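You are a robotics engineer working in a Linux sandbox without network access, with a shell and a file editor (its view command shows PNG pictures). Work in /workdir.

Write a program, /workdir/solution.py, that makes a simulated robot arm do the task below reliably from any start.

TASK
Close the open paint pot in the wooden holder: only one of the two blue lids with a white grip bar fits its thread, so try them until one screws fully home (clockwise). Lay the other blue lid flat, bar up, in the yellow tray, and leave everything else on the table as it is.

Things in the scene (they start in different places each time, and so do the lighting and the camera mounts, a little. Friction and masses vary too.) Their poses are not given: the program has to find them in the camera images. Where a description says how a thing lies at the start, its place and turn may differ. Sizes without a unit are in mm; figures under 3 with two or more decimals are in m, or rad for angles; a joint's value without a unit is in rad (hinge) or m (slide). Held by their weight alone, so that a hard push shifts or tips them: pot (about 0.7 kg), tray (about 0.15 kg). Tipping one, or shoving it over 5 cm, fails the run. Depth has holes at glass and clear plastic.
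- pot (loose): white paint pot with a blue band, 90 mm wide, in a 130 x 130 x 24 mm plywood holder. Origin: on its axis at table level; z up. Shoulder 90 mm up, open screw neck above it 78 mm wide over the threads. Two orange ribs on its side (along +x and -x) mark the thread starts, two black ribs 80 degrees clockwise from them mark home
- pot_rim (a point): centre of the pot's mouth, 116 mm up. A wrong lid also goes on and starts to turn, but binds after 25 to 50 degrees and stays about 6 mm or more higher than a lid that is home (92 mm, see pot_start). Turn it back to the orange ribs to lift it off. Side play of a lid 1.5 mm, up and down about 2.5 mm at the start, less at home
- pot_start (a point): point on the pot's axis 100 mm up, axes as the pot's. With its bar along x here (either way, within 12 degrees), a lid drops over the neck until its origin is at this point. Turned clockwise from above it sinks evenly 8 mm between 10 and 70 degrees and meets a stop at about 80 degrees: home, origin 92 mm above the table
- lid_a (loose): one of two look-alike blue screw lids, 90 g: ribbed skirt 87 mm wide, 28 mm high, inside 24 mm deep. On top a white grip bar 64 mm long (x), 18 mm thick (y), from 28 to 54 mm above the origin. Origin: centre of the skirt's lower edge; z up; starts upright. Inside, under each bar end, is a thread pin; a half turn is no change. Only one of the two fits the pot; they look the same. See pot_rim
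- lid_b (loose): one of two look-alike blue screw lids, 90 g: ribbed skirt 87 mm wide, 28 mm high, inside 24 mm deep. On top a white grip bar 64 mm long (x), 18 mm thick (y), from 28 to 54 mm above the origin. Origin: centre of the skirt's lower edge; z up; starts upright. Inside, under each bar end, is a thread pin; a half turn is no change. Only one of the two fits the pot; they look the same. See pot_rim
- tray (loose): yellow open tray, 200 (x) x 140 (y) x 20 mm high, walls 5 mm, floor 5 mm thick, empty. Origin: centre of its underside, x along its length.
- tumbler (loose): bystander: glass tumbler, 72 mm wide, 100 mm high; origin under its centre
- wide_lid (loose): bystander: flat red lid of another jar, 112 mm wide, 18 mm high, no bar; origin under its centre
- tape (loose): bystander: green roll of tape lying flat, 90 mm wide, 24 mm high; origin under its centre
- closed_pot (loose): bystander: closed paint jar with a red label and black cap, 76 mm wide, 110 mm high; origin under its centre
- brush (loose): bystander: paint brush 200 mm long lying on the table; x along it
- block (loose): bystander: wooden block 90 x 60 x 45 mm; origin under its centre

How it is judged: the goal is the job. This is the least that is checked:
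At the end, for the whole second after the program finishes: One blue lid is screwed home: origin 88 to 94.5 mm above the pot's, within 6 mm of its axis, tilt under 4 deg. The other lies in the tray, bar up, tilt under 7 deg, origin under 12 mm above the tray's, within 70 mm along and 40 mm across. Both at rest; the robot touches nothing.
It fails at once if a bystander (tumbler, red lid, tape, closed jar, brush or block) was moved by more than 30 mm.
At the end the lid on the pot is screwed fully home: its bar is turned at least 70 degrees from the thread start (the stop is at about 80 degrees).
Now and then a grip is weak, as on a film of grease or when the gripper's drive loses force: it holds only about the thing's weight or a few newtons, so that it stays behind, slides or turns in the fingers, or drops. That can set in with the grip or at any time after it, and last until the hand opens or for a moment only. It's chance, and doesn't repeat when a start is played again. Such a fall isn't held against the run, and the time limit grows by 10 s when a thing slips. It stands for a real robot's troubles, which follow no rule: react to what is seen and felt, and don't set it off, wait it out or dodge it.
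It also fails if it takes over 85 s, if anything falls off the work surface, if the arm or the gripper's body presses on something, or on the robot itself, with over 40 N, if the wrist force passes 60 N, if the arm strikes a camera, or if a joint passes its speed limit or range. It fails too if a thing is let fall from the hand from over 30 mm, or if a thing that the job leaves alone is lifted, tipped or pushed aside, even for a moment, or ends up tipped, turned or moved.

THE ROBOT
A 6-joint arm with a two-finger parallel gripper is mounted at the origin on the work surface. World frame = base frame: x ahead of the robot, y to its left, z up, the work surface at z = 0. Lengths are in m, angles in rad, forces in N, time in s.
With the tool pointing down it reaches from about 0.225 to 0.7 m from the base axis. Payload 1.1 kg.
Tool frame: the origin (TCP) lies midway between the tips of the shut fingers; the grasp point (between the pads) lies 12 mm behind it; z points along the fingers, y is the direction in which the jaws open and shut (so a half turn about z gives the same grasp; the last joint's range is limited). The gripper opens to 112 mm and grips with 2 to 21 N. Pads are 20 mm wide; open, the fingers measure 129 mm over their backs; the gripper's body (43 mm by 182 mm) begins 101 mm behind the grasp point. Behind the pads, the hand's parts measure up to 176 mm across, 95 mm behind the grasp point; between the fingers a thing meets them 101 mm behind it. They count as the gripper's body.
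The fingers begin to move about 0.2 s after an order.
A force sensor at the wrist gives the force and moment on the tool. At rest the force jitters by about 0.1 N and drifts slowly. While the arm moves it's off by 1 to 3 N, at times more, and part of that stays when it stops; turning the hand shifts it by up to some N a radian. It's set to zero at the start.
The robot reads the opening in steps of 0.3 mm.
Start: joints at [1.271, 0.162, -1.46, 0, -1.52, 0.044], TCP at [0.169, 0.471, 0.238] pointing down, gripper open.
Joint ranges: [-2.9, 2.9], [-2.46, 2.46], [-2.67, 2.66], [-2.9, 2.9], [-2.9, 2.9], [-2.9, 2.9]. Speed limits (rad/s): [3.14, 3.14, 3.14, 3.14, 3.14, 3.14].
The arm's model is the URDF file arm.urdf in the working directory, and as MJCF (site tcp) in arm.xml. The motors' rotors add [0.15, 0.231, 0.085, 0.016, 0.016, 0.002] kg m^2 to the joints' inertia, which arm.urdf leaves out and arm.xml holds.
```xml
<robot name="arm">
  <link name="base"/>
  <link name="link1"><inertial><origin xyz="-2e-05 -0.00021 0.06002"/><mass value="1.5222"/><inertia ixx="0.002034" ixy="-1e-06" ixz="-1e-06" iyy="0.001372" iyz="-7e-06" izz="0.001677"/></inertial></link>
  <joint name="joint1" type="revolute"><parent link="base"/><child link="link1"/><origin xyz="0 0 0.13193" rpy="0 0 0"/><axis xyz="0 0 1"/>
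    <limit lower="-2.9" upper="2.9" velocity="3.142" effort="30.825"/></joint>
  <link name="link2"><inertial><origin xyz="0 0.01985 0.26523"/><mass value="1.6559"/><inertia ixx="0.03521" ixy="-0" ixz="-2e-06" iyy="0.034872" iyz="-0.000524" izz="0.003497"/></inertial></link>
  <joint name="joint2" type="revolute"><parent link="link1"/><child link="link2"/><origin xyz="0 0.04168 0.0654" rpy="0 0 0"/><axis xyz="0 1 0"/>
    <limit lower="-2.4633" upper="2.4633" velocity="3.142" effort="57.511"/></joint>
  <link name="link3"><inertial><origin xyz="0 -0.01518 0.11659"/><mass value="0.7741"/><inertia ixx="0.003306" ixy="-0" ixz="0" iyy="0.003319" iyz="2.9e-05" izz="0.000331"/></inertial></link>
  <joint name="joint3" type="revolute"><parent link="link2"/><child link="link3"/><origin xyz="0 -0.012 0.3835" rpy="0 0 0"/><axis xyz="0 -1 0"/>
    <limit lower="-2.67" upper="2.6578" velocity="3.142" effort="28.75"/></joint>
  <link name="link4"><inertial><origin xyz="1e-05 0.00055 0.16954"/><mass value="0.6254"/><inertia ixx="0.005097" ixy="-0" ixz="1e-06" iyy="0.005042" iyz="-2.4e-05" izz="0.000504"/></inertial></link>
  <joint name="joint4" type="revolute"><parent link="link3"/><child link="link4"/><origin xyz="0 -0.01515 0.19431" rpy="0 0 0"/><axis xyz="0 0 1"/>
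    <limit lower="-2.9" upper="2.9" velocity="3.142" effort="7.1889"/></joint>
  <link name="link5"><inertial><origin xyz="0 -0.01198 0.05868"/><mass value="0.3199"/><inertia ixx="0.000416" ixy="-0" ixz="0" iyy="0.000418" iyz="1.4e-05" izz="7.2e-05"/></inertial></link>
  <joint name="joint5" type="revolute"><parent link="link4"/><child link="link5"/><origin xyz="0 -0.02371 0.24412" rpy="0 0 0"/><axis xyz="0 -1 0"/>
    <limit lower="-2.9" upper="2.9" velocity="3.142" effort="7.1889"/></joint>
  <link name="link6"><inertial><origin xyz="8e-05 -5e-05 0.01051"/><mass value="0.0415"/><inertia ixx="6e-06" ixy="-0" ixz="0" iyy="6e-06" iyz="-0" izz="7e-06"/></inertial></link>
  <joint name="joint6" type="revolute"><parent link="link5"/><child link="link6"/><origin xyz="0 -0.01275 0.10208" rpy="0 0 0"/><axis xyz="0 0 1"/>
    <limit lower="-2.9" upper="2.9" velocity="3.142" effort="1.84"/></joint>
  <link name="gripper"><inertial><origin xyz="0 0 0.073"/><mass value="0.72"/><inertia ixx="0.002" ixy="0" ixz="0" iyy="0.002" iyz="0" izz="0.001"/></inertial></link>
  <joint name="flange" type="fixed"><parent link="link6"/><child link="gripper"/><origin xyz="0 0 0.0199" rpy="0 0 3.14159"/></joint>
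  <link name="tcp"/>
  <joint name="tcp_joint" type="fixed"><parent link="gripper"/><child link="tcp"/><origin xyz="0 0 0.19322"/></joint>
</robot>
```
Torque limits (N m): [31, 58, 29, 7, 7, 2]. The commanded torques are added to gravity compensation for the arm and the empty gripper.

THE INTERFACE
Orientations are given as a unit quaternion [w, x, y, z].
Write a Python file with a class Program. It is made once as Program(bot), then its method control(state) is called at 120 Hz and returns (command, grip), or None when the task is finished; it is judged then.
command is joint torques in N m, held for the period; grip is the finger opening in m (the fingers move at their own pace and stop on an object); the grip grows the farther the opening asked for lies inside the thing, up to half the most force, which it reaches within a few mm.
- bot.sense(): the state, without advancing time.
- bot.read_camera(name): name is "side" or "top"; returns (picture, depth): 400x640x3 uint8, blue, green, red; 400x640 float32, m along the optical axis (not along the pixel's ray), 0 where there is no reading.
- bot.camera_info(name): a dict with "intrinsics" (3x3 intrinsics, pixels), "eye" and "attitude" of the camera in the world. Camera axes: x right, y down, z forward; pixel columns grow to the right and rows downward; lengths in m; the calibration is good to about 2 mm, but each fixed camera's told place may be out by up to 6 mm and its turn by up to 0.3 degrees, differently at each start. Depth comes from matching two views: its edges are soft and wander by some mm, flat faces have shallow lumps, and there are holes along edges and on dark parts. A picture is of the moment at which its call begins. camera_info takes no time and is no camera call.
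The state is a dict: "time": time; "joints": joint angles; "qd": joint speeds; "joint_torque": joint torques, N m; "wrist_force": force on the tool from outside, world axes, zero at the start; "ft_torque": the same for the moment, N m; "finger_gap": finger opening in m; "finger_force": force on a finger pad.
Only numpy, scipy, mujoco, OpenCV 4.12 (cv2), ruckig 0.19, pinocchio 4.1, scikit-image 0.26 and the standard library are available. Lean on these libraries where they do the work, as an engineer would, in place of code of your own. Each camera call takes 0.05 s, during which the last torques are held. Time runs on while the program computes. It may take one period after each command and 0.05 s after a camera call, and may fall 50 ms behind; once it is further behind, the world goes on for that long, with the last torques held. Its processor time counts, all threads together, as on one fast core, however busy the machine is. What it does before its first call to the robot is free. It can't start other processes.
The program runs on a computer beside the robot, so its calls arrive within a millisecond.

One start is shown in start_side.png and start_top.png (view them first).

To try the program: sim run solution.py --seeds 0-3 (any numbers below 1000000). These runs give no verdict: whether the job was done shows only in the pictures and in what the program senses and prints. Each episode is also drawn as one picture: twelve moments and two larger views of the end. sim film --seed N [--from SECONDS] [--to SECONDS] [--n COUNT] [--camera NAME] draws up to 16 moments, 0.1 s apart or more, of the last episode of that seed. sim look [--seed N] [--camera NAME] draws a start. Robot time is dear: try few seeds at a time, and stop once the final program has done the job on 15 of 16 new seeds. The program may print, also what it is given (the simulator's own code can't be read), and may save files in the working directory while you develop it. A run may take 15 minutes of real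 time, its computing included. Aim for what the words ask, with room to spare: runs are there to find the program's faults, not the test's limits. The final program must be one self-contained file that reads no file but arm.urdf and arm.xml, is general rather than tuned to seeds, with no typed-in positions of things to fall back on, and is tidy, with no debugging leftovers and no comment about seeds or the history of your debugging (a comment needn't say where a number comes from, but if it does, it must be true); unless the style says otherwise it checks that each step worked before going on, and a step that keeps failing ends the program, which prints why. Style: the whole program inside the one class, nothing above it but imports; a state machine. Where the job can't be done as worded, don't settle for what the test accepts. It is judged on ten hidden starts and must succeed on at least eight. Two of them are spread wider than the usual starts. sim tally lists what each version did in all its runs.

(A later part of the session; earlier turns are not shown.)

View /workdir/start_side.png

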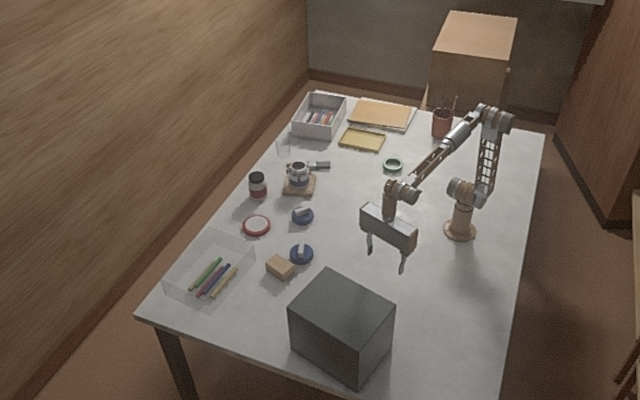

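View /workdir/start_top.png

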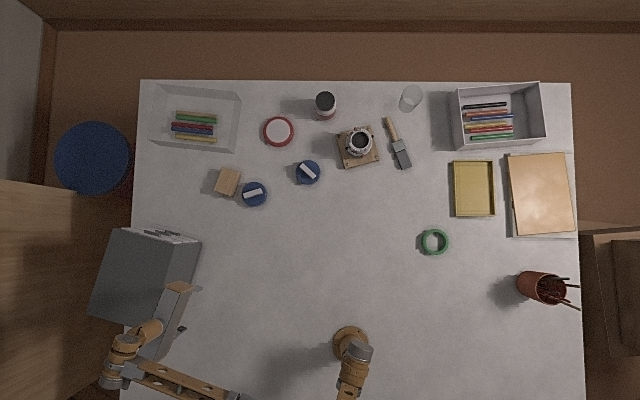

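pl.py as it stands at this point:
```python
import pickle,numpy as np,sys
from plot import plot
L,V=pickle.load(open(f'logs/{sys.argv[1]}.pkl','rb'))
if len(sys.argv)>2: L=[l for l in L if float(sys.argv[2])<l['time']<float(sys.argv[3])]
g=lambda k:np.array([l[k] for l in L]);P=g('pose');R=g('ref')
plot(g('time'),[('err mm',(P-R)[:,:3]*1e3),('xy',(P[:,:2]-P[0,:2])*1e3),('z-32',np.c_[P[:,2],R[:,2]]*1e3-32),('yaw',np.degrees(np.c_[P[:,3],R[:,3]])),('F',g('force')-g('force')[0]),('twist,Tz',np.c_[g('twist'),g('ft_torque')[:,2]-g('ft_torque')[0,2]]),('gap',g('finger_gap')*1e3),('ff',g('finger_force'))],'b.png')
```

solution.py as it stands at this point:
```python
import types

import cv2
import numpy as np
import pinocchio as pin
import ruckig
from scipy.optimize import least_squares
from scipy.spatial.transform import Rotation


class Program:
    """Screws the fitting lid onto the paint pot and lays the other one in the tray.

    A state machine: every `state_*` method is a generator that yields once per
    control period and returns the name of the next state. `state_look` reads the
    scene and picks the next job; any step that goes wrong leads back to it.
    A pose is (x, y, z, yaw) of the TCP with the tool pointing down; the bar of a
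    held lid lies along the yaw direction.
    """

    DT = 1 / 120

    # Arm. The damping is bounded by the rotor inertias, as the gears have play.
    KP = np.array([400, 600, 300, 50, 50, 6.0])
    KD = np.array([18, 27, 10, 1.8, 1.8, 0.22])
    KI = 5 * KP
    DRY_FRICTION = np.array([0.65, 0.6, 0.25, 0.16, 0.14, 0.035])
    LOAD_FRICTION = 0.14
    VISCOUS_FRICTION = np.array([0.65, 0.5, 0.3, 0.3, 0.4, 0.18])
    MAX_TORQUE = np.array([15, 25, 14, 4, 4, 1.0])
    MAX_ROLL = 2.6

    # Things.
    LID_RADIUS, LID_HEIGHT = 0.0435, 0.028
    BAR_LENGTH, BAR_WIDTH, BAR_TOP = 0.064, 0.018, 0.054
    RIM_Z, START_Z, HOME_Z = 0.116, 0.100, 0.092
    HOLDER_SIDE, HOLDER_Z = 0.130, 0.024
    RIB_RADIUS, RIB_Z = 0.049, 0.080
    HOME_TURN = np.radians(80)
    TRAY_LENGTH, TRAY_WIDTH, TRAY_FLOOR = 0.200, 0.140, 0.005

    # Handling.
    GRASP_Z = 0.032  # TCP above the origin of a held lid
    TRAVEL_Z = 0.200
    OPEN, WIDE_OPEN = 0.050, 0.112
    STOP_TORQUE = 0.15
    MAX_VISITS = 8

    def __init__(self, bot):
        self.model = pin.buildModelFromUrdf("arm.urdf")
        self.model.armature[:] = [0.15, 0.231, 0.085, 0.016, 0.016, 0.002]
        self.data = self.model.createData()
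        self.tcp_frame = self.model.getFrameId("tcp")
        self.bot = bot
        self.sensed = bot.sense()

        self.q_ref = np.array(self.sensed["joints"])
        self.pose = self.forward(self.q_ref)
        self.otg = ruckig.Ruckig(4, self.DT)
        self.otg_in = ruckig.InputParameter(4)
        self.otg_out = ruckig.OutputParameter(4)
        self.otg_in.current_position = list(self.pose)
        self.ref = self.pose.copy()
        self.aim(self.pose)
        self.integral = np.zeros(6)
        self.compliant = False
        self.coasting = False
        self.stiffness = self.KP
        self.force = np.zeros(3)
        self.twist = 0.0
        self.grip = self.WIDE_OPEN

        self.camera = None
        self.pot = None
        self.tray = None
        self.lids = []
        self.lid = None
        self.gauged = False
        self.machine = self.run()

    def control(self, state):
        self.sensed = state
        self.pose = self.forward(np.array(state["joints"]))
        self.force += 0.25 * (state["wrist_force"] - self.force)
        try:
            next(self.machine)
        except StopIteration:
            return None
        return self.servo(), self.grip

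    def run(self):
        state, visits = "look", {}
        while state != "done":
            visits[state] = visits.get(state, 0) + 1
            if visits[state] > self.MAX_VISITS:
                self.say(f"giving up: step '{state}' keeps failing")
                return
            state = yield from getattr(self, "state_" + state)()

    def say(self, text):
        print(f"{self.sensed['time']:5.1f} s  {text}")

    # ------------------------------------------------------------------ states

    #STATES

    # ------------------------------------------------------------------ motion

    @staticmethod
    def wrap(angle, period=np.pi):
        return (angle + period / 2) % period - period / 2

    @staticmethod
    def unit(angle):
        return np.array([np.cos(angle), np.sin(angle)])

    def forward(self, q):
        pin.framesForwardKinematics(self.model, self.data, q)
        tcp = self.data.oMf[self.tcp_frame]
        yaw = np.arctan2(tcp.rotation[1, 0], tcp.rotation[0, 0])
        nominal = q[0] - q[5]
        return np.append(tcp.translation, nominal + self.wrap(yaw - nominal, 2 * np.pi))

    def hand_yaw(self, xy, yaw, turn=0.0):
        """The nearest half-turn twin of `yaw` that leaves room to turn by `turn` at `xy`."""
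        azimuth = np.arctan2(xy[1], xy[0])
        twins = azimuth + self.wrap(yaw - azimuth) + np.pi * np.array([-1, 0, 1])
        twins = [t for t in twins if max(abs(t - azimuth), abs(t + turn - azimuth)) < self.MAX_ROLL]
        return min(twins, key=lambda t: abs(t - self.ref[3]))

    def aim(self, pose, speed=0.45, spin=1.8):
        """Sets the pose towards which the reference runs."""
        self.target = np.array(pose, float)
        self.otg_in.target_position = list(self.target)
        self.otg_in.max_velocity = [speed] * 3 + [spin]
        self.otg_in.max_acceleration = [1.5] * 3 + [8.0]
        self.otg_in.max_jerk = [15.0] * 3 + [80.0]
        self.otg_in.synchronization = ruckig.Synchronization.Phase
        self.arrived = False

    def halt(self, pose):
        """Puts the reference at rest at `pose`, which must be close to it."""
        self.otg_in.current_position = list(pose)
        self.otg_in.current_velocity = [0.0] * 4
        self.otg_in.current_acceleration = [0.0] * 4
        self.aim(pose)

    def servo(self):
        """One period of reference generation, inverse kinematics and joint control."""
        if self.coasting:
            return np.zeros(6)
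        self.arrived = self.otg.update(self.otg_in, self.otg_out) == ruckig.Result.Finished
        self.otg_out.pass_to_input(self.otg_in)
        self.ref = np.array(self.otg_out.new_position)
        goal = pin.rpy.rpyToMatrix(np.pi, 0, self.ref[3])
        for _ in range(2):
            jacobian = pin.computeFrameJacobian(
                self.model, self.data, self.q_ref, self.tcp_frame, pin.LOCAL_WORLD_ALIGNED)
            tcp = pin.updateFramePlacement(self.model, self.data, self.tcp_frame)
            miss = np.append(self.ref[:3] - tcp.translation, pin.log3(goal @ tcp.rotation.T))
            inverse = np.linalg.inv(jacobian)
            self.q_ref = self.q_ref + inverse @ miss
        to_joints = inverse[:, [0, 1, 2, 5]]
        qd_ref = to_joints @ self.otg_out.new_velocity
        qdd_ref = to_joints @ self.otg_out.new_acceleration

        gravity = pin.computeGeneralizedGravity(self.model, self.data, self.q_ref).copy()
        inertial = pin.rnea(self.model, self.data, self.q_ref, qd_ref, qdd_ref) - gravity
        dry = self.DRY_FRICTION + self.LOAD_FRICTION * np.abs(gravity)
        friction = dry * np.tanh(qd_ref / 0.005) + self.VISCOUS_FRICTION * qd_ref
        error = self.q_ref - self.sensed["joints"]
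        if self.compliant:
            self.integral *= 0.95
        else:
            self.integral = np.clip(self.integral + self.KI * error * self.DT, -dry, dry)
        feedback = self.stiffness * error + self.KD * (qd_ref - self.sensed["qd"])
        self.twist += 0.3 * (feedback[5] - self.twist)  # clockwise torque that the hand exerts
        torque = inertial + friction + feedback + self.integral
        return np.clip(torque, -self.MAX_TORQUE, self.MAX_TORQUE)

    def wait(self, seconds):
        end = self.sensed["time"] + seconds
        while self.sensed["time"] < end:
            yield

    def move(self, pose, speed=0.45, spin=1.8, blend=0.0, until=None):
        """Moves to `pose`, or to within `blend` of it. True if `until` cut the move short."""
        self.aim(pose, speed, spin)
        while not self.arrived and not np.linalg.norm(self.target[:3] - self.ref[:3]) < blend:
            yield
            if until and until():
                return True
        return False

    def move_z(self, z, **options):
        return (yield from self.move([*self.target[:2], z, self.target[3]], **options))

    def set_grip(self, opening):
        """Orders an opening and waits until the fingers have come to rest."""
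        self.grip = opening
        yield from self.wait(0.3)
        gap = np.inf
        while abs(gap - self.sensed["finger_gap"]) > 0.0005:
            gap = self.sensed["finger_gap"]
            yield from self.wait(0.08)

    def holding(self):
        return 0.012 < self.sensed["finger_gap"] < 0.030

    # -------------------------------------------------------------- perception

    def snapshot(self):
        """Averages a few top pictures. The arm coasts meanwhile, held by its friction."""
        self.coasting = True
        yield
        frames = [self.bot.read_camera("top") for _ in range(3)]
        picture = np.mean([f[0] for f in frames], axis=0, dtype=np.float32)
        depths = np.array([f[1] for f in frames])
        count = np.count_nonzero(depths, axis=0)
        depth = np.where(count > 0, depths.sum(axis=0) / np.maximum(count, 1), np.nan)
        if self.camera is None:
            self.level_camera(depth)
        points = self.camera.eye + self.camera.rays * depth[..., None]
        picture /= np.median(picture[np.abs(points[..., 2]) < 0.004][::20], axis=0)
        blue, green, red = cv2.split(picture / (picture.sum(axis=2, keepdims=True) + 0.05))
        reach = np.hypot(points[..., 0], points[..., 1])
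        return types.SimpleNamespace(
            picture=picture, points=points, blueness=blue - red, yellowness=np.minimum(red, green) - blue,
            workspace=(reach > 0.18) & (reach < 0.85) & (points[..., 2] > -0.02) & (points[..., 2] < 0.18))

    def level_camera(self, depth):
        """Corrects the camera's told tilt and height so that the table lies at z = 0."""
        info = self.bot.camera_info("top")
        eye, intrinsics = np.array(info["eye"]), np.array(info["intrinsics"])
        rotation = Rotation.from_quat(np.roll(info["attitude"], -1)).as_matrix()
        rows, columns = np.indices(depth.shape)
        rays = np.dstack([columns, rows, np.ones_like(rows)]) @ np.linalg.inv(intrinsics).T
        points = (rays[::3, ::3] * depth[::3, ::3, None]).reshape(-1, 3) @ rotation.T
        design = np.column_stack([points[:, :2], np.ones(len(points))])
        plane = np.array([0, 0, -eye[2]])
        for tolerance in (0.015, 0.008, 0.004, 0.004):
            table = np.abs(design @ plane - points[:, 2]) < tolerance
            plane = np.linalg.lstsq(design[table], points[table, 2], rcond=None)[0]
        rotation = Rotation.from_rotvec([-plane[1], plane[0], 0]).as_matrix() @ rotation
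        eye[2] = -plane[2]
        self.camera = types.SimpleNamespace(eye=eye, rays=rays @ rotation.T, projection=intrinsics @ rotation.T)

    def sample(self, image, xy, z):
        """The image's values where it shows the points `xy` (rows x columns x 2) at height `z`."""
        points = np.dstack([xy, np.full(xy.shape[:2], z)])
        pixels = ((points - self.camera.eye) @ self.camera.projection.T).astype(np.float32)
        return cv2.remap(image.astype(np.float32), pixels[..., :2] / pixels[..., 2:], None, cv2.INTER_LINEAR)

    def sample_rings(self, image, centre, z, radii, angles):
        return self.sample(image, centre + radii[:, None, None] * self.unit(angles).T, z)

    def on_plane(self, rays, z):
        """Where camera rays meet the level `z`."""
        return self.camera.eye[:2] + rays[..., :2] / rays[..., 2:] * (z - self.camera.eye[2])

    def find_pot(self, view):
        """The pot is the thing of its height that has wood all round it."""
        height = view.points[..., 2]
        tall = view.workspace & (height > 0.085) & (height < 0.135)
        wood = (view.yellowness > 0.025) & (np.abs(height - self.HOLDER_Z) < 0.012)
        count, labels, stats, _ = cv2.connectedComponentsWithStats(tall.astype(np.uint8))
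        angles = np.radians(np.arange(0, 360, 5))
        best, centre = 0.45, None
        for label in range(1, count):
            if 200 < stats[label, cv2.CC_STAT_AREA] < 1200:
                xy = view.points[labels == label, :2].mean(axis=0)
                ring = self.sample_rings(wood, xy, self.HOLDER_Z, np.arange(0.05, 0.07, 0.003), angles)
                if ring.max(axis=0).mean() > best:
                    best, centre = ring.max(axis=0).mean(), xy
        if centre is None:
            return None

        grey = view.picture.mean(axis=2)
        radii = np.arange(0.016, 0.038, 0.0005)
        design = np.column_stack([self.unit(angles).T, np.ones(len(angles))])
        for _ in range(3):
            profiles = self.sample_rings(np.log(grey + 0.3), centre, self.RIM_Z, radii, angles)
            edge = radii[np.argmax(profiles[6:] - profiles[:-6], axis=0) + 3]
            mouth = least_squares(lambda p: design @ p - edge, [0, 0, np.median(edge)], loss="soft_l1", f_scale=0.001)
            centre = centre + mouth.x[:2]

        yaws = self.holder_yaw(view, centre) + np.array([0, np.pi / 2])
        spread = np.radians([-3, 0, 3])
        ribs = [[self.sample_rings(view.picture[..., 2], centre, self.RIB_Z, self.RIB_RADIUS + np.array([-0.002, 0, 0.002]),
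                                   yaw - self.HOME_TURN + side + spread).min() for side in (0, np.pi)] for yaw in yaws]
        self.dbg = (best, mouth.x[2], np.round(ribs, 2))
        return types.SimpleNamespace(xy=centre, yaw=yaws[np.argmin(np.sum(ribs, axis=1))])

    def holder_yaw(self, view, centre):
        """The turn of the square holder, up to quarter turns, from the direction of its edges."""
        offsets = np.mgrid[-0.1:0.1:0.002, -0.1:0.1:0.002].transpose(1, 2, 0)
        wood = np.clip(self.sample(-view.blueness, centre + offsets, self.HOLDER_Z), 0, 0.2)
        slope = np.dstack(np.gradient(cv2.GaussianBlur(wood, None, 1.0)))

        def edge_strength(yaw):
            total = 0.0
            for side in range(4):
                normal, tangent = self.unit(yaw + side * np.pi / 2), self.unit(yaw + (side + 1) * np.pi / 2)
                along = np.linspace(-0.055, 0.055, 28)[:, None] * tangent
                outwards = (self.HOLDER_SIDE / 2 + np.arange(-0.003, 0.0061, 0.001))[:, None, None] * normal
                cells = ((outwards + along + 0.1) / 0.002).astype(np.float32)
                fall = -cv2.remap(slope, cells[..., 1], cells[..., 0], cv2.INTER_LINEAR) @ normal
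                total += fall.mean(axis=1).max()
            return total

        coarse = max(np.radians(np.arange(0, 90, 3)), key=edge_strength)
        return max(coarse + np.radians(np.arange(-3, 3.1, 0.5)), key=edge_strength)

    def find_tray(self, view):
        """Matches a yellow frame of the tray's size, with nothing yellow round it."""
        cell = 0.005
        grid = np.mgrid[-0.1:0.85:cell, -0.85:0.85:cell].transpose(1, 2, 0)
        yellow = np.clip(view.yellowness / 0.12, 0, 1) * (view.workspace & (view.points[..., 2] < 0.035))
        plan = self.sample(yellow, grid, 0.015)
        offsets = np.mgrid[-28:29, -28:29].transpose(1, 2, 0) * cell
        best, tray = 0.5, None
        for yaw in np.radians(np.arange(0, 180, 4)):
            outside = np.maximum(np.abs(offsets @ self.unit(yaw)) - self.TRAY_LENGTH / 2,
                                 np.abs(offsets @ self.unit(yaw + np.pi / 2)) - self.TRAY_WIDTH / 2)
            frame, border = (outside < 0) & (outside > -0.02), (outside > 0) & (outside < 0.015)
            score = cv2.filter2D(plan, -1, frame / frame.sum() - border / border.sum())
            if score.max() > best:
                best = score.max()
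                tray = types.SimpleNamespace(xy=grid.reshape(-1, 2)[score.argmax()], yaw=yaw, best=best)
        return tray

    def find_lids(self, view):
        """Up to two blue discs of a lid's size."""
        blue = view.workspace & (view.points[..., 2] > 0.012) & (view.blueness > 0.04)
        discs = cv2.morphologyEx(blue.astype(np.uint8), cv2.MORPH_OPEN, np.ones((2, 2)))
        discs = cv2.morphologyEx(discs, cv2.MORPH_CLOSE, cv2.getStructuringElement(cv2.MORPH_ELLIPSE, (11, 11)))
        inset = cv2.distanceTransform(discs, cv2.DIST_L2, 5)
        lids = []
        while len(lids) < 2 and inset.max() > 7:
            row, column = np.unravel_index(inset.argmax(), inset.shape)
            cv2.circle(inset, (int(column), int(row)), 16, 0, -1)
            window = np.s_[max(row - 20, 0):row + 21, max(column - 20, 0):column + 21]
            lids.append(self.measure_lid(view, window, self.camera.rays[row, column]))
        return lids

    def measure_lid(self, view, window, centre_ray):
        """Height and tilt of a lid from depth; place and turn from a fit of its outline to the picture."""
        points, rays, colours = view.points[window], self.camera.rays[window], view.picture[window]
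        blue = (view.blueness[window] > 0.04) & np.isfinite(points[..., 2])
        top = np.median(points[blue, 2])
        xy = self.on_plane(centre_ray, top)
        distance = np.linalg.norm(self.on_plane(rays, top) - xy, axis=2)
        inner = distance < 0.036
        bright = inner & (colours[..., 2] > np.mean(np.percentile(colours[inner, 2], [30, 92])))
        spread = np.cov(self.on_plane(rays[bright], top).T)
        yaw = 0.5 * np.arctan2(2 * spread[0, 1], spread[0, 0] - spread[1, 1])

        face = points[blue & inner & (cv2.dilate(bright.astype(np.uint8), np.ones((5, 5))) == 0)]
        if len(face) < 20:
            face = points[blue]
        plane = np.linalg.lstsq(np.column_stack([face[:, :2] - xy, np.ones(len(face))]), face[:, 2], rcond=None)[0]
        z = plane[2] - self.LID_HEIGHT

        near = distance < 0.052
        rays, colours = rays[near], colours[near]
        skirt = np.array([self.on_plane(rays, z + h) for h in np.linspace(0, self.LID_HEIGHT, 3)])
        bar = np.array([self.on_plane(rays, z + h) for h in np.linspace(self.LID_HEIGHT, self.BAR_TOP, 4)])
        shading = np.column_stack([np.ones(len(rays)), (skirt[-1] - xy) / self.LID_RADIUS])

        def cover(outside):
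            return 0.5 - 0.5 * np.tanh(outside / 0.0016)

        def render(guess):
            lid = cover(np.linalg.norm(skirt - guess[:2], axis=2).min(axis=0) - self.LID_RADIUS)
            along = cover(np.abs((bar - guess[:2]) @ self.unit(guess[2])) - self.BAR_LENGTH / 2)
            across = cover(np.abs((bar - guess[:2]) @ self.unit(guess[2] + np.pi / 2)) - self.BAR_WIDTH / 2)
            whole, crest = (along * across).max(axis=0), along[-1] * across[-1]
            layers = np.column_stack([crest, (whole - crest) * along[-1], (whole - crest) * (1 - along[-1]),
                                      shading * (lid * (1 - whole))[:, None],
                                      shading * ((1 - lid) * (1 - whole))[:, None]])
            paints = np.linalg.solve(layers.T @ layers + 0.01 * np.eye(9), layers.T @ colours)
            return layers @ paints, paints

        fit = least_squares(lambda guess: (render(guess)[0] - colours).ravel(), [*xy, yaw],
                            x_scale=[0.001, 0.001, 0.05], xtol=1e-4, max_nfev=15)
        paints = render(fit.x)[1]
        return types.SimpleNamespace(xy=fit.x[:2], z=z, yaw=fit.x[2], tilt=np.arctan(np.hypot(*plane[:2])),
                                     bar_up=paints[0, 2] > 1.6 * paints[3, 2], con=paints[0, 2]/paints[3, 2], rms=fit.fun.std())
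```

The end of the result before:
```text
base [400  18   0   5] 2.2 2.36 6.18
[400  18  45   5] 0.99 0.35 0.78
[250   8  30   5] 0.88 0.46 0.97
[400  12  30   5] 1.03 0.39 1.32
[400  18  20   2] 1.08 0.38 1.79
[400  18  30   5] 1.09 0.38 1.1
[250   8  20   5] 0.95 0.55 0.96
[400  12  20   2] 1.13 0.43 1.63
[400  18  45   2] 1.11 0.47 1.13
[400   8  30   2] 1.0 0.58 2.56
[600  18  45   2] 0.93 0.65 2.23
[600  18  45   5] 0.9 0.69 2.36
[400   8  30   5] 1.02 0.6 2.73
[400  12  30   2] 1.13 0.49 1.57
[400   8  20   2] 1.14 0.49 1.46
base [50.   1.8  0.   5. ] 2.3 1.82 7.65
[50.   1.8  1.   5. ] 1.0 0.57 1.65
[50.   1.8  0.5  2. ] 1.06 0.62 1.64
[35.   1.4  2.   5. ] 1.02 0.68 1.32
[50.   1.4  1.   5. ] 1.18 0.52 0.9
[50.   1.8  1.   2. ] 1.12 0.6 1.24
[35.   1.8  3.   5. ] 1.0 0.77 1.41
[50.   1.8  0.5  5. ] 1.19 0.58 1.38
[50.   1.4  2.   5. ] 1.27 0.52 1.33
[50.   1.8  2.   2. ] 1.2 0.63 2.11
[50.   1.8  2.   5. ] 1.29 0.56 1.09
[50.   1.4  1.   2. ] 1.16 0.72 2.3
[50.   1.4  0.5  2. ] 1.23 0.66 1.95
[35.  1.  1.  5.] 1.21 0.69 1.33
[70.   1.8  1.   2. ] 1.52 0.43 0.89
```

```bash
cd /workdir; cat > states.txt <<'E'
    def state_look(self):
        """Clears the camera's view, finds everything and chooses the next job."""
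        azimuth = np.clip(np.arctan2(self.ref[1], self.ref[0]), -0.4, 0.4)
        for park in (azimuth, -0.8, 0.8):
            xy = self.PARK_RADIUS * self.unit(park)
            yield from self.travel(xy, self.hand_yaw(xy, park), self.TRAVEL_Z)
            yield from self.wait(0.15)
            view = yield from self.snapshot()
            missing = self.survey(view)
            if not missing:
                return self.choose_job()
        return self.give_up(f"cannot find {missing}")

    def choose_job(self):
        if not all(lid.bar_up for lid in self.lids):
            return self.give_up("a lid lies with its bar down, so it cannot be gripped")
        if not self.calibrated:
            return "gauge"
        capping = next((i for i in (0, 1) if self.lids[i].place in ("thread", "home")), None)
        uneven = next((i for i in (0, 1) if self.lids[i].place == "uneven"), None)
        if capping is None:
            # The lid nearer to the pot goes first, so that the hand need not pass close by a closed pot.
            self.active = uneven if uneven is not None else min(
                (0, 1), key=lambda i: (self.binds[i], np.linalg.norm(self.lids[i].xy - self.pot.xy)))
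        elif self.lids[capping].place == "thread":
            self.active = capping
        elif self.lids[1 - capping].place != "tray":
            self.active = 1 - capping
        else:
            self.say(f"done: one lid is home at {np.degrees(self.lids[capping].turn):.0f} degrees, "
                     "the other lies in the tray")
            return "done"
        return "pick"

    def state_gauge(self):
        """Feels where the pot is by closing a limp hand on it from two sides, between its ribs.

        The next look shifts the camera to agree, which takes out the error in its told place.
        """
        xy = self.pot.xy.copy()
        yaw = self.hand_yaw(xy, self.pot.yaw - self.HOME_TURN / 2, np.pi / 2)
        self.grip = self.WIDE_OPEN
        yield from self.travel(xy, yaw, self.CARRY_Z)
        for side in (yaw, yaw + np.pi / 2):
            yield from self.move([*xy, self.RIM_Z + 0.010, side])
            blocked = yield from self.lower(self.GAUGE_Z, speed=0.08, force=5.0)
            if not blocked:
                self.compliant, self.stiffness = True, self.KP * self.LIMP_WRIST
                while self.grip > self.POT_WIDTH - 0.004:
                    self.grip -= 0.07 * self.DT
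                    yield
                yield from self.set_grip(self.grip)
                jaws = self.unit(side + np.pi / 2)
                xy += jaws * ((self.pose[:2] - xy) @ jaws)
            width = self.sensed["finger_gap"]
            yield from self.set_grip(self.WIDE_OPEN)
            self.compliant, self.stiffness = False, self.KP
            yield from self.move([*xy, self.RIM_Z + 0.010, side])
            if abs(width - self.POT_WIDTH) > 0.002:
                return self.retry("the fingers did not close on the pot's body")
        self.felt_pot = xy
        self.grip = self.OPEN
        return "look"

    def state_pick(self):
        """Grips the active lid by its bar."""
        lid = self.lids[self.active]
        yaw = self.hand_yaw(lid.xy, lid.yaw, lid.turn if lid.place == "thread" else 0.0)
        yield from self.travel(lid.xy, yaw, self.TRAVEL_Z)
        yield from self.move_z(lid.z + self.BAR_TOP + 0.012)
        if lid.place in ("table", "tray"):
            if (yield from self.lower(lid.z + self.GRASP_Z, speed=0.08, force=6.0)):
                return self.retry("the fingers met something on the way to the bar")
        else:
            yield from self.lower(lid.z + self.LID_HEIGHT - 0.006, speed=0.03)
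            yield from self.move_z(self.pose[2] + self.GRASP_Z - self.LID_HEIGHT)
        yield from self.wait(0.1)
        for _ in range(2):
            yield from self.set_grip(0.0)
            if self.gripping():
                break
            self.say("the grip is poor; opening the hand")
            yield from self.set_grip(self.OPEN)
        else:
            return self.retry("no firm grip on the bar")

        if lid.place == "thread":
            self.start_yaw = yaw + lid.turn
            return "unscrew"
        return "lay_down" if lid.place == "uneven" or self.is_spare() else "seat"

    def state_seat(self):
        """Carries the lid over the pot and lowers it onto the neck, circling if it rests on the rim."""
        self.start_yaw = self.hand_yaw(self.pot.xy, self.pot.yaw, -self.MAX_TURN)
        if not (yield from self.carry(self.pot.xy, self.start_yaw)):
            return self.retry("the lid slipped out of the hand")
        yield from self.wait(0.15)
        seated_z = self.START_Z + self.GRASP_Z
        touched = yield from self.lower(seated_z - 0.008, speed=0.03)
        self.compliant = True

        goal_z = max(seated_z + 0.004, self.pose[2] - 0.012) if self.pose[2] > seated_z + 0.018 else seated_z + 0.004
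        phase, z = 0.0, self.ref[2]
        end = self.sensed["time"] + 7.0
        while self.pose[2] > goal_z and self.holding() and self.sensed["time"] < end:
            if self.push() > 1.5:
                phase += 7.0 * self.DT
            z += np.clip(0.01 * (self.push() - 3.0), -0.025, 0.01) * self.DT
            radius = min(0.001 * phase, 0.002 + 0.00017 * phase, 0.008)
            self.aim([*(self.pot.xy + radius * self.unit(phase)), max(z, self.pose[2] - 0.006), self.start_yaw])
            yield
        self.say(f"DBG seat {phase:.1f} {(self.pose[:2] - self.pot.xy) * 1000} {self.pose[2] - self.GRASP_Z}")
        if not touched or not self.holding():
            return self.retry("the lid is not where it should be in the hand")
        if self.pose[2] > goal_z:
            self.say("the lid does not drop over the neck; laying it down to grip it afresh")
            return "lay_down"
        yield from self.move([*self.pose[:2], self.ref[2], self.start_yaw])
        return "screw"

    def state_screw(self):
        """Turns the lid clockwise until it stops; how far it has sunk by then tells whether it fits."""
        if self.push() < 2.0:
            yield from self.lower(self.ref[2] - 0.010, speed=0.02, tare=False)
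        xy, top = self.pose[:2].copy(), self.pose[2]
        yield from self.move([*xy, top, self.start_yaw])
        self.aim([*xy, top - self.LEAD * self.MAX_TURN, self.start_yaw - self.MAX_TURN], spin=0.7)
        twists = collections.deque(maxlen=60)
        while True:
            yield
            turn, sink = self.start_yaw - self.pose[3], top - self.pose[2]
            if not self.gripping():
                self.halt()
                return self.retry("the grip gave way while turning")
            if turn > np.radians(4):
                twists.append(self.twist)
            # The pot starts to spin on the table at a small torque, so a stop shows as a step in it.
            stopped = self.twist > self.MAX_TWIST or self.twist - min(twists, default=np.inf) > self.TWIST_STEP
            if sink < self.FIT_SINK:
                if stopped or turn > np.radians(62) or self.arrived:
                    break
            elif (stopped and turn > self.HOME_TURN - np.radians(5)) or self.arrived:
                break
        self.halt()
        self.say(f"the lid stopped after {np.degrees(turn):.0f} degrees, {sink * 1000:.1f} mm lower")
        if sink >= self.FIT_SINK:
            return "release"
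        if turn < np.radians(15):
            return self.retry("the lid did not enter the thread")
        self.binds[self.active] += 1
        return "unscrew"

    def state_unscrew(self):
        """Turns the lid back to the thread start, then lifts it off if it is the wrong one."""
        self.compliant = True
        wrong = self.is_spare() or self.binds[self.active] == self.binds[1 - self.active] > 0
        rise = 0.002 if wrong else self.LEAD * max(self.start_yaw - self.pose[3], 0.0)
        lost = yield from self.move([*self.pose[:2], self.pose[2] + rise, self.start_yaw], spin=0.8,
                                    until=lambda: not self.gripping())
        if lost:
            self.halt()
            return self.retry("the grip gave way while turning back")
        yield from self.wait(0.15)
        self.tare = self.force[2]
        if not wrong:
            return "screw"
        resting_z = self.pose[2]
        if (yield from self.move_z(resting_z + 0.020, speed=0.03, until=lambda: self.push() < -4.0)):
            self.halt()
            yield from self.move_z(resting_z, speed=0.03)
            return self.retry("the lid is caught in the thread")
        return "lay_down"

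    def state_lay_down(self):
        """Lays the lid in the tray if it is the spare one, or else back where it lay at first."""
        if self.is_spare() and self.lids[1 - self.active].place != "tray":
            xy, z = self.tray.xy, self.TRAY_FLOOR
        else:
            xy, z = self.first_places[self.active], 0.0
        if not (yield from self.carry(xy, self.hand_yaw(xy, self.ref[3]))):
            return self.retry("the lid slipped out of the hand")
        yield from self.move_z(z + self.GRASP_Z + 0.025, speed=0.3, until=lambda: not self.holding())
        if not self.holding():
            return self.retry("the lid slipped out of the hand")
        yield from self.lower(z + self.GRASP_Z - 0.004, speed=0.04)
        return "release"

    def state_release(self):
        self.aim(self.ref)
        yield from self.set_grip(self.OPEN)
        self.compliant = False
        return "look"

    def is_spare(self):
        """Whether the active lid is the one to go in the tray, as far as is known."""
        other = 1 - self.active
        return self.lids[other].place == "home" or self.binds[self.active] > self.binds[other]

    def retry(self, reason):
        self.say(reason)
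        return "release"

    def give_up(self, reason):
        self.say(f"giving up: {reason}")
        return "done"
E
cat > edit.py <<'E'
s=open('base.py').read()
def rep(a,b):
    global s
    assert s.count(a)==1,(a,s.count(a)); s=s.replace(a,b)
rep('    #STATES\n',open('states.txt').read())
rep('import types\n','import collections\nimport types\n')
rep('''    # Arm. The damping is bounded by the rotor inertias, as the gears have play.
    KP = np.array([400, 600, 300, 50, 50, 6.0])
    KD = np.array([18, 27, 10, 1.8, 1.8, 0.22])
    KI = 5 * KP
''','''    # Arm. The gears have play: angles are read at the links and speeds at the motors,
    # so each side gets its own damping.
    KP = np.array([400, 600, 300, 50, 50, 6.0])
    KI = 4 * KP
    KD_MOTOR = np.array([16, 27, 10, 1.6, 1.6, 0.22])
    KD_LINK = np.array([28, 0, 0, 0.5, 1.0, 0])
    LIMP_WRIST = np.array([0.3, 1, 1, 0.1, 0.1, 1])
''')
rep('    MAX_ROLL = 2.6\n','    MAX_ROLL = 2.6\n    MAX_JOINT_SPEED = 2.0\n')
rep('    HOLDER_SIDE,','    POT_WIDTH = 0.090\n    HOLDER_SIDE,')
rep('''    TRAVEL_Z = 0.200
''','''    GAUGE_Z, CARRY_Z, TRAVEL_Z = 0.072, 0.172, 0.190
    PARK_RADIUS = 0.25
''')
rep('''    STOP_TORQUE = 0.15
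    MAX_VISITS = 8
''','''    MAX_TURN = np.radians(90)
    LEAD = 0.0068  # descent of the hand per radian of turn
    FIT_SINK = 0.0035  # only the fitting lid sinks this far
    TWIST_STEP, MAX_TWIST = 0.06, 0.15
    MAX_VISITS = 12
''')
rep('''        self.pose = self.forward(self.q_ref)
''','''        self.pose = self.forward(self.q_ref)
        self.link_speed = np.zeros(6)
''')
rep('''        self.twist = 0.0
''','''        self.tare = 0.0
        self.twist = 0.0
''')
rep('''        self.lid = None
        self.gauged = False
''','''        self.first_places = []
        self.active = 0  # index of the lid being handled
        self.binds = [0, 0]  # how often each lid has bound in the thread
        self.start_yaw = 0.0  # hand yaw at the thread start
        self.felt_pot = None
        self.calibrated = False
''')
rep('''        self.sensed = state
''','''        elapsed = max(state["time"] - self.sensed["time"], self.DT)
        self.link_speed = (state["joints"] - self.sensed["joints"]) / elapsed
        self.sensed = state
''')
rep('''                self.say(f"giving up: step '{state}' keeps failing")
''','''                self.give_up(f"step '{state}' keeps coming back without the job getting done")
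''')
rep('''    def halt(self, pose):
        """Puts the reference at rest at `pose`, which must be close to it."""
''','''    def halt(self):
        """Ends a slow move on the spot, easing the hand's push and twist."""
        pose = [*self.ref[:2], (self.ref[2] + self.pose[2]) / 2, self.pose[3]]
''')
rep('''        self.aim(pose)

''','''        self.ref = np.array(pose)
        self.aim(pose)

''')
rep('''        if self.coasting:
            return''','''        if self.coasting:
            self.coasting = False
            return''')
rep('''
        gravity = pin''','''        if np.abs(qd_ref).max() > self.MAX_JOINT_SPEED:
            self.otg_in.max_velocity = [0.97 * v for v in self.otg_in.max_velocity]

        gravity = pin''')
rep('''        feedback = self.stiffness * error + self.KD * (qd_ref - self.sensed["qd"])
''','''        feedback = (self.stiffness * error + self.KD_MOTOR * (qd_ref - self.sensed["qd"])
                    + self.KD_LINK * (qd_ref - qdd_ref * self.DT / 2 - self.link_speed))
''')
rep('''    def set_grip(''','''    def lower(self, z, speed, force=3.0, tare=True):
        """Descends to `z`. True if the hand was stopped by something on the way."""
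        if tare:
            yield from self.wait(0.15)
            self.tare = self.force[2]
        touched = yield from self.move_z(z, speed=speed, until=lambda: self.push() > force)
        if touched:
            self.halt()
        return touched

    def travel(self, xy, yaw, z):
        """Rises to `z`, then moves over `xy`."""
        if self.ref[2] < z - 0.01:
            yield from self.move([*self.ref[:2], z, self.ref[3]], blend=0.004)
        yield from self.move([*xy, z, yaw], blend=0.002)

    def carry(self, xy, yaw):
        """Takes the held lid over `xy`, passing in front of the pot. False if the lid is lost."""
        self.compliant = False
        route = [([*self.ref[:2], self.CARRY_Z, self.ref[3]], 0.004)]
        line = np.linspace(self.ref[:2], xy, 30)
        distances = np.linalg.norm(line - self.pot.xy, axis=1)
        if distances.min() < 0.12 and min(distances[0], distances[-1]) > 0.06:
            reach = np.linalg.norm(self.pot.xy)
            front = self.pot.xy * max(reach - 0.17, self.PARK_RADIUS) / reach
            route.append(([*front, self.CARRY_Z, (self.ref[3] + yaw) / 2], 0.05))
        route.append(([*xy, self.CARRY_Z, yaw], 0.0))
        for pose, blend in route:
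            if (yield from self.move(pose, speed=0.35, blend=blend, until=lambda: not self.holding())):
                return False
        return True

    def set_grip(''')
rep('''        return 0.012 < self.sensed["finger_gap"] < 0.030
''','''        return self.sensed["finger_gap"] > self.BAR_WIDTH - 0.006

    def gripping(self):
        """Whether the pads press firmly and flat on the bar."""
        return abs(self.sensed["finger_gap"] - self.BAR_WIDTH) < 0.0015 and self.sensed["finger_force"] > 5.0

    def push(self):
        """Downward force of the hand since the last tare."""
        return self.force[2] - self.tare
''')
rep('''    def find_pot(self, view):''','''    def survey(self, view):
        """Updates the pot, the tray and the lids. Returns the name of what is not to be seen, if any."""
        lids = self.find_lids(view)
        if len(lids) < 2:
            return "two blue lids"
        cap = next((lid for lid in lids if lid.z > 0.06), None)
        if cap is None or self.pot is None:
            pot = self.find_pot(view)
            if pot is None:
                return "the open pot"
            self.pot = pot
        elif cap.z < self.START_Z + 0.007:
            self.pot.xy = cap.xy
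            self.pot.yaw += self.wrap(self.holder_yaw(view, cap.xy) - self.pot.yaw, np.pi / 2)
        self.tray = self.find_tray(view) or self.tray
        if self.tray is None:
            return "the yellow tray"

        if self.felt_pot is not None and not self.calibrated:
            shift = self.felt_pot - self.pot.xy
            self.say(f"DBG shift {shift * 1000}")
            self.camera.eye[:2] += shift
            for thing in (self.pot, self.tray, *lids):
                thing.xy = thing.xy + shift
            self.first_places = [lid.xy for lid in lids]
            self.calibrated = True
        elif self.calibrated:
            # The lid that was not handled has stayed where it was.
            idle = 1 - self.active
            lids.sort(key=lambda lid: np.linalg.norm(lid.xy - self.lids[idle].xy), reverse=idle == 1)
        for lid in lids:
            self.classify(lid)
        self.lids = lids
        return None

    def classify(self, lid):
        """Says how a lid lies: flat on the table or in the tray, in the thread, home, or uneven."""
        lid.turn = self.wrap(self.pot.yaw - lid.yaw - np.pi / 4) + np.pi / 4
        offset = lid.xy - self.tray.xy
        outside = max(abs(offset @ self.unit(self.tray.yaw)) - self.TRAY_LENGTH / 2,
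                      abs(offset @ self.unit(self.tray.yaw + np.pi / 2)) - self.TRAY_WIDTH / 2)
        self.say(f"DBG lid {lid.xy} z {lid.z:.4f} tilt {lid.tilt:.2f} turn {np.degrees(lid.turn):.1f} out {outside:.3f} con {lid.con:.1f} rms {lid.rms:.2f} pot {self.pot.xy} {np.degrees(self.pot.yaw):.1f}")
        if 0.08 < lid.z < self.START_Z + 0.007:
            home = lid.turn > self.HOME_TURN - np.radians(6) and lid.z < self.HOME_Z + 0.005
            lid.place = "home" if home else "thread"
        elif outside < -self.LID_RADIUS - 0.008 and lid.z < self.TRAY_FLOOR + 0.007:
            lid.place, lid.z = "tray", self.TRAY_FLOOR
        elif outside > self.LID_RADIUS - 0.005 and lid.z < 0.005:
            lid.place, lid.z = "table", 0.0
        else:
            lid.place = "uneven"

    def find_pot(self, view):''')
open('solution.py','w').write(s)
E
python3 edit.py; cat > mk.sh <<'E'
cat solution.py wrap.txt > dev.py
E
sh mk.sh; sim run dev.py --seeds 2-4; python3 pl.py 2
```

View /workdir/b.png

```text
seed 2: ran (42.58 s, 0.78 s of it while the program computed)
  peaks (forces smoothed over 0.04 s; joint_speed as a share of its limit): {'wrist_N': 4.02, 'joint_speed': 1.04}
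  printed:
      1.3 s  DBG lid [0.45004087 0.33692651] z -0.0015 tilt 0.06 turn 56.0 out 0.643 con 3.6 rms 0.09 pot [ 0.53711362 -0.14397541] 158.5
      1.3 s  DBG lid [0.62018617 0.26117669] z -0.0001 tilt 0.09 turn 78.4 out 0.545 con 3.3 rms 0.09 pot [ 0.53711362 -0.14397541] 158.5
     11.5 s  DBG shift [-0.74630515 -0.3442782 ]
     11.5 s  DBG lid [0.44916977 0.33629006] z -0.0007 tilt 0.06 turn 56.6 out 0.643 con 3.6 rms 0.11 pot [ 0.53631264 -0.14419457] 159.0
     11.5 s  DBG lid [0.61958786 0.26102519] z -0.0009 tilt 0.06 turn 79.0 out 0.545 con 3.3 rms 0.11 pot [ 0.53631264 -0.14419457] 159.0
     19.6 s  DBG seat 0.0 [0.28793067 0.09819715] 0.09954466195685588
     20.9 s  the lid stopped after 35 degrees, 1.2 mm lower
     27.9 s  DBG lid [0.44921408 0.33651093] z -0.0012 tilt 0.06 turn 56.6 out 0.643 con 3.6 rms 0.11 pot [ 0.53628771 -0.14418879] 159.0
     27.9 s  DBG lid [ 0.47266325 -0.37942861] z 0.0081 tilt 0.24 turn -0.0 out -0.069 con 3.3 rms 0.17 pot [ 0.53628771 -0.14418879] 159.0
     36.2 s  DBG seat 0.0 [ 0.10248342 -0.11524834] 0.09958872779972736
     38.5 s  the lid stopped after 81 degrees, 7.1 mm lower
     40.8 s  DBG lid [ 0.53604001 -0.14574263] z 0.0920 tilt 0.03 turn 80.2 out 0.153 con 3.3 rms 0.12 pot [ 0.53604001 -0.14574263] 159.0
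     40.8 s  DBG lid [ 0.47282937 -0.37866518] z 0.0101 tilt 0.29 turn 0.1 out -0.068 con 3.3 rms 0.14 pot [ 0.53604001 -0.14574263] 159.0
     40.8 s  done: one lid is home at 80 degrees, the other lies in the tray
    log 3
seed 3: ran (39.36 s, 0.75 s of it while the program computed)
  peaks (forces smoothed over 0.04 s; joint_speed as a share of its limit): {'wrist_N': 4.11, 'joint_speed': 0.6}
  printed:
      1.3 s  DBG lid [0.42418843 0.17080667] z 0.0009 tilt 0.08 turn -39.3 out 0.366 con 3.5 rms 0.11 pot [0.550535   0.00210645] 18.5
      1.3 s  DBG lid [0.57102724 0.20771833] z -0.0016 tilt 0.10 turn 12.1 out 0.403 con 3.0 rms 0.11 pot [0.550535   0.00210645] 18.5
     11.4 s  DBG shift [-1.03727859 -0.74476792]
     11.4 s  DBG lid [0.42320187 0.17021895] z 0.0003 tilt 0.09 turn -39.8 out 0.366 con 3.5 rms 0.11 pot [0.54954055 0.00106381] 18.0
     11.4 s  DBG lid [0.56999215 0.20695627] z -0.0015 tilt 0.13 turn 11.6 out 0.403 con 3.0 rms 0.11 pot [0.54954055 0.00106381] 18.0
     18.2 s  DBG seat 0.0 [0.05580734 0.35093758] 0.09957275829951243
     19.4 s  the lid stopped after 35 degrees, 1.2 mm lower
     26.4 s  DBG lid [0.4232003  0.17021058] z 0.0001 tilt 0.07 turn -39.8 out 0.365 con 3.5 rms 0.11 pot [0.54950443 0.00109582] 18.0
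     26.4 s  DBG lid [ 0.48980625 -0.26595654] z 0.0053 tilt 0.07 turn -0.3 out -0.069 con 3.7 rms 0.14 pot [0.54950443 0.00109582] 18.0
     33.1 s  DBG seat 0.0 [0.05475149 0.24495167] 0.09963398213689553
     35.4 s  the lid stopped after 81 degrees, 7.1 mm lower
     37.6 s  DBG lid [ 0.54958848 -0.00079575] z 0.0922 tilt 0.10 turn 80.1 out 0.194 con 3.4 rms 0.13 pot [ 0.54958848 -0.00079575] 17.5
     37.6 s  DBG lid [ 0.4897976  -0.26599485] z 0.0052 tilt 0.05 turn -0.8 out -0.069 con 3.7 rms 0.14 pot [ 0.54958848 -0.00079575] 17.5
     37.6 s  done: one lid is home at 80 degrees, the other lies in the tray
    log 2
seed 4: ran (42.08 s, 0.76 s of it while the program computed)
  peaks (forces smoothed over 0.04 s; joint_speed as a share of its limit): {'wrist_N': 4.23, 'joint_speed': 1.05}
  printed:
      1.3 s  DBG lid [0.51953789 0.30601517] z -0.0000 tilt 0.05 turn 134.8 out 0.561 con 3.0 rms 0.08 pot [ 0.51865333 -0.06663951] 47.5
      1.3 s  DBG lid [0.43721158 0.14541445] z -0.0004 tilt 0.05 turn 59.9 out 0.400 con 3.6 rms 0.09 pot [ 0.51865333 -0.06663951] 47.5
     11.7 s  DBG shift [ 1.84087846 -1.10790281]
     11.7 s  DBG lid [0.43907753 0.14430803] z -0.0000 tilt 0.05 turn 60.4 out 0.400 con 3.5 rms 0.09 pot [ 0.52051808 -0.06781609] 48.0
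     11.7 s  DBG lid [0.52149473 0.30507161] z -0.0009 tilt 0.05 turn -44.7 out 0.561 con 3.0 rms 0.08 pot [ 0.52051808 -0.06781609] 48.0
     18.5 s  DBG seat 0.0 [ 0.12319998 -0.16763382] 0.09961300313624133
     19.7 s  the lid stopped after 33 degrees, 1.1 mm lower
     26.8 s  DBG lid [ 0.47645872 -0.32640971] z 0.0038 tilt 0.06 turn -0.3 out -0.066 con 3.2 rms 0.14 pot [ 0.52058059 -0.06787871] 48.0
     26.8 s  DBG lid [0.521465  0.3049934] z -0.0006 tilt 0.03 turn -44.7 out 0.565 con 3.0 rms 0.08 pot [ 0.52058059 -0.06787871] 48.0
     35.8 s  DBG seat 0.0 [0.79398609 0.677072  ] 0.0956246412990931
     38.1 s  the lid stopped after 79 degrees, 7.1 mm lower
     40.4 s  DBG lid [ 0.47649584 -0.32652136] z 0.0034 tilt 0.05 turn -0.3 out -0.067 con 3.2 rms 0.14 pot [ 0.52055383 -0.06777196] 48.0
     40.4 s  DBG lid [ 0.52055383 -0.06777196] z 0.0917 tilt 0.04 turn 79.0 out 0.192 con 3.4 rms 0.13 pot [ 0.52055383 -0.06777196] 48.0
     40.4 s  done: one lid is home at 79 degrees, the other lies in the tray
    log 4
seed 2 drawn, picture: /workdir/pics/film_19_2.png
seed 3 drawn, picture: /workdir/pics/film_19_3.png
seed 4 drawn, picture: /workdir/pics/film_19_4.png
3 run
```

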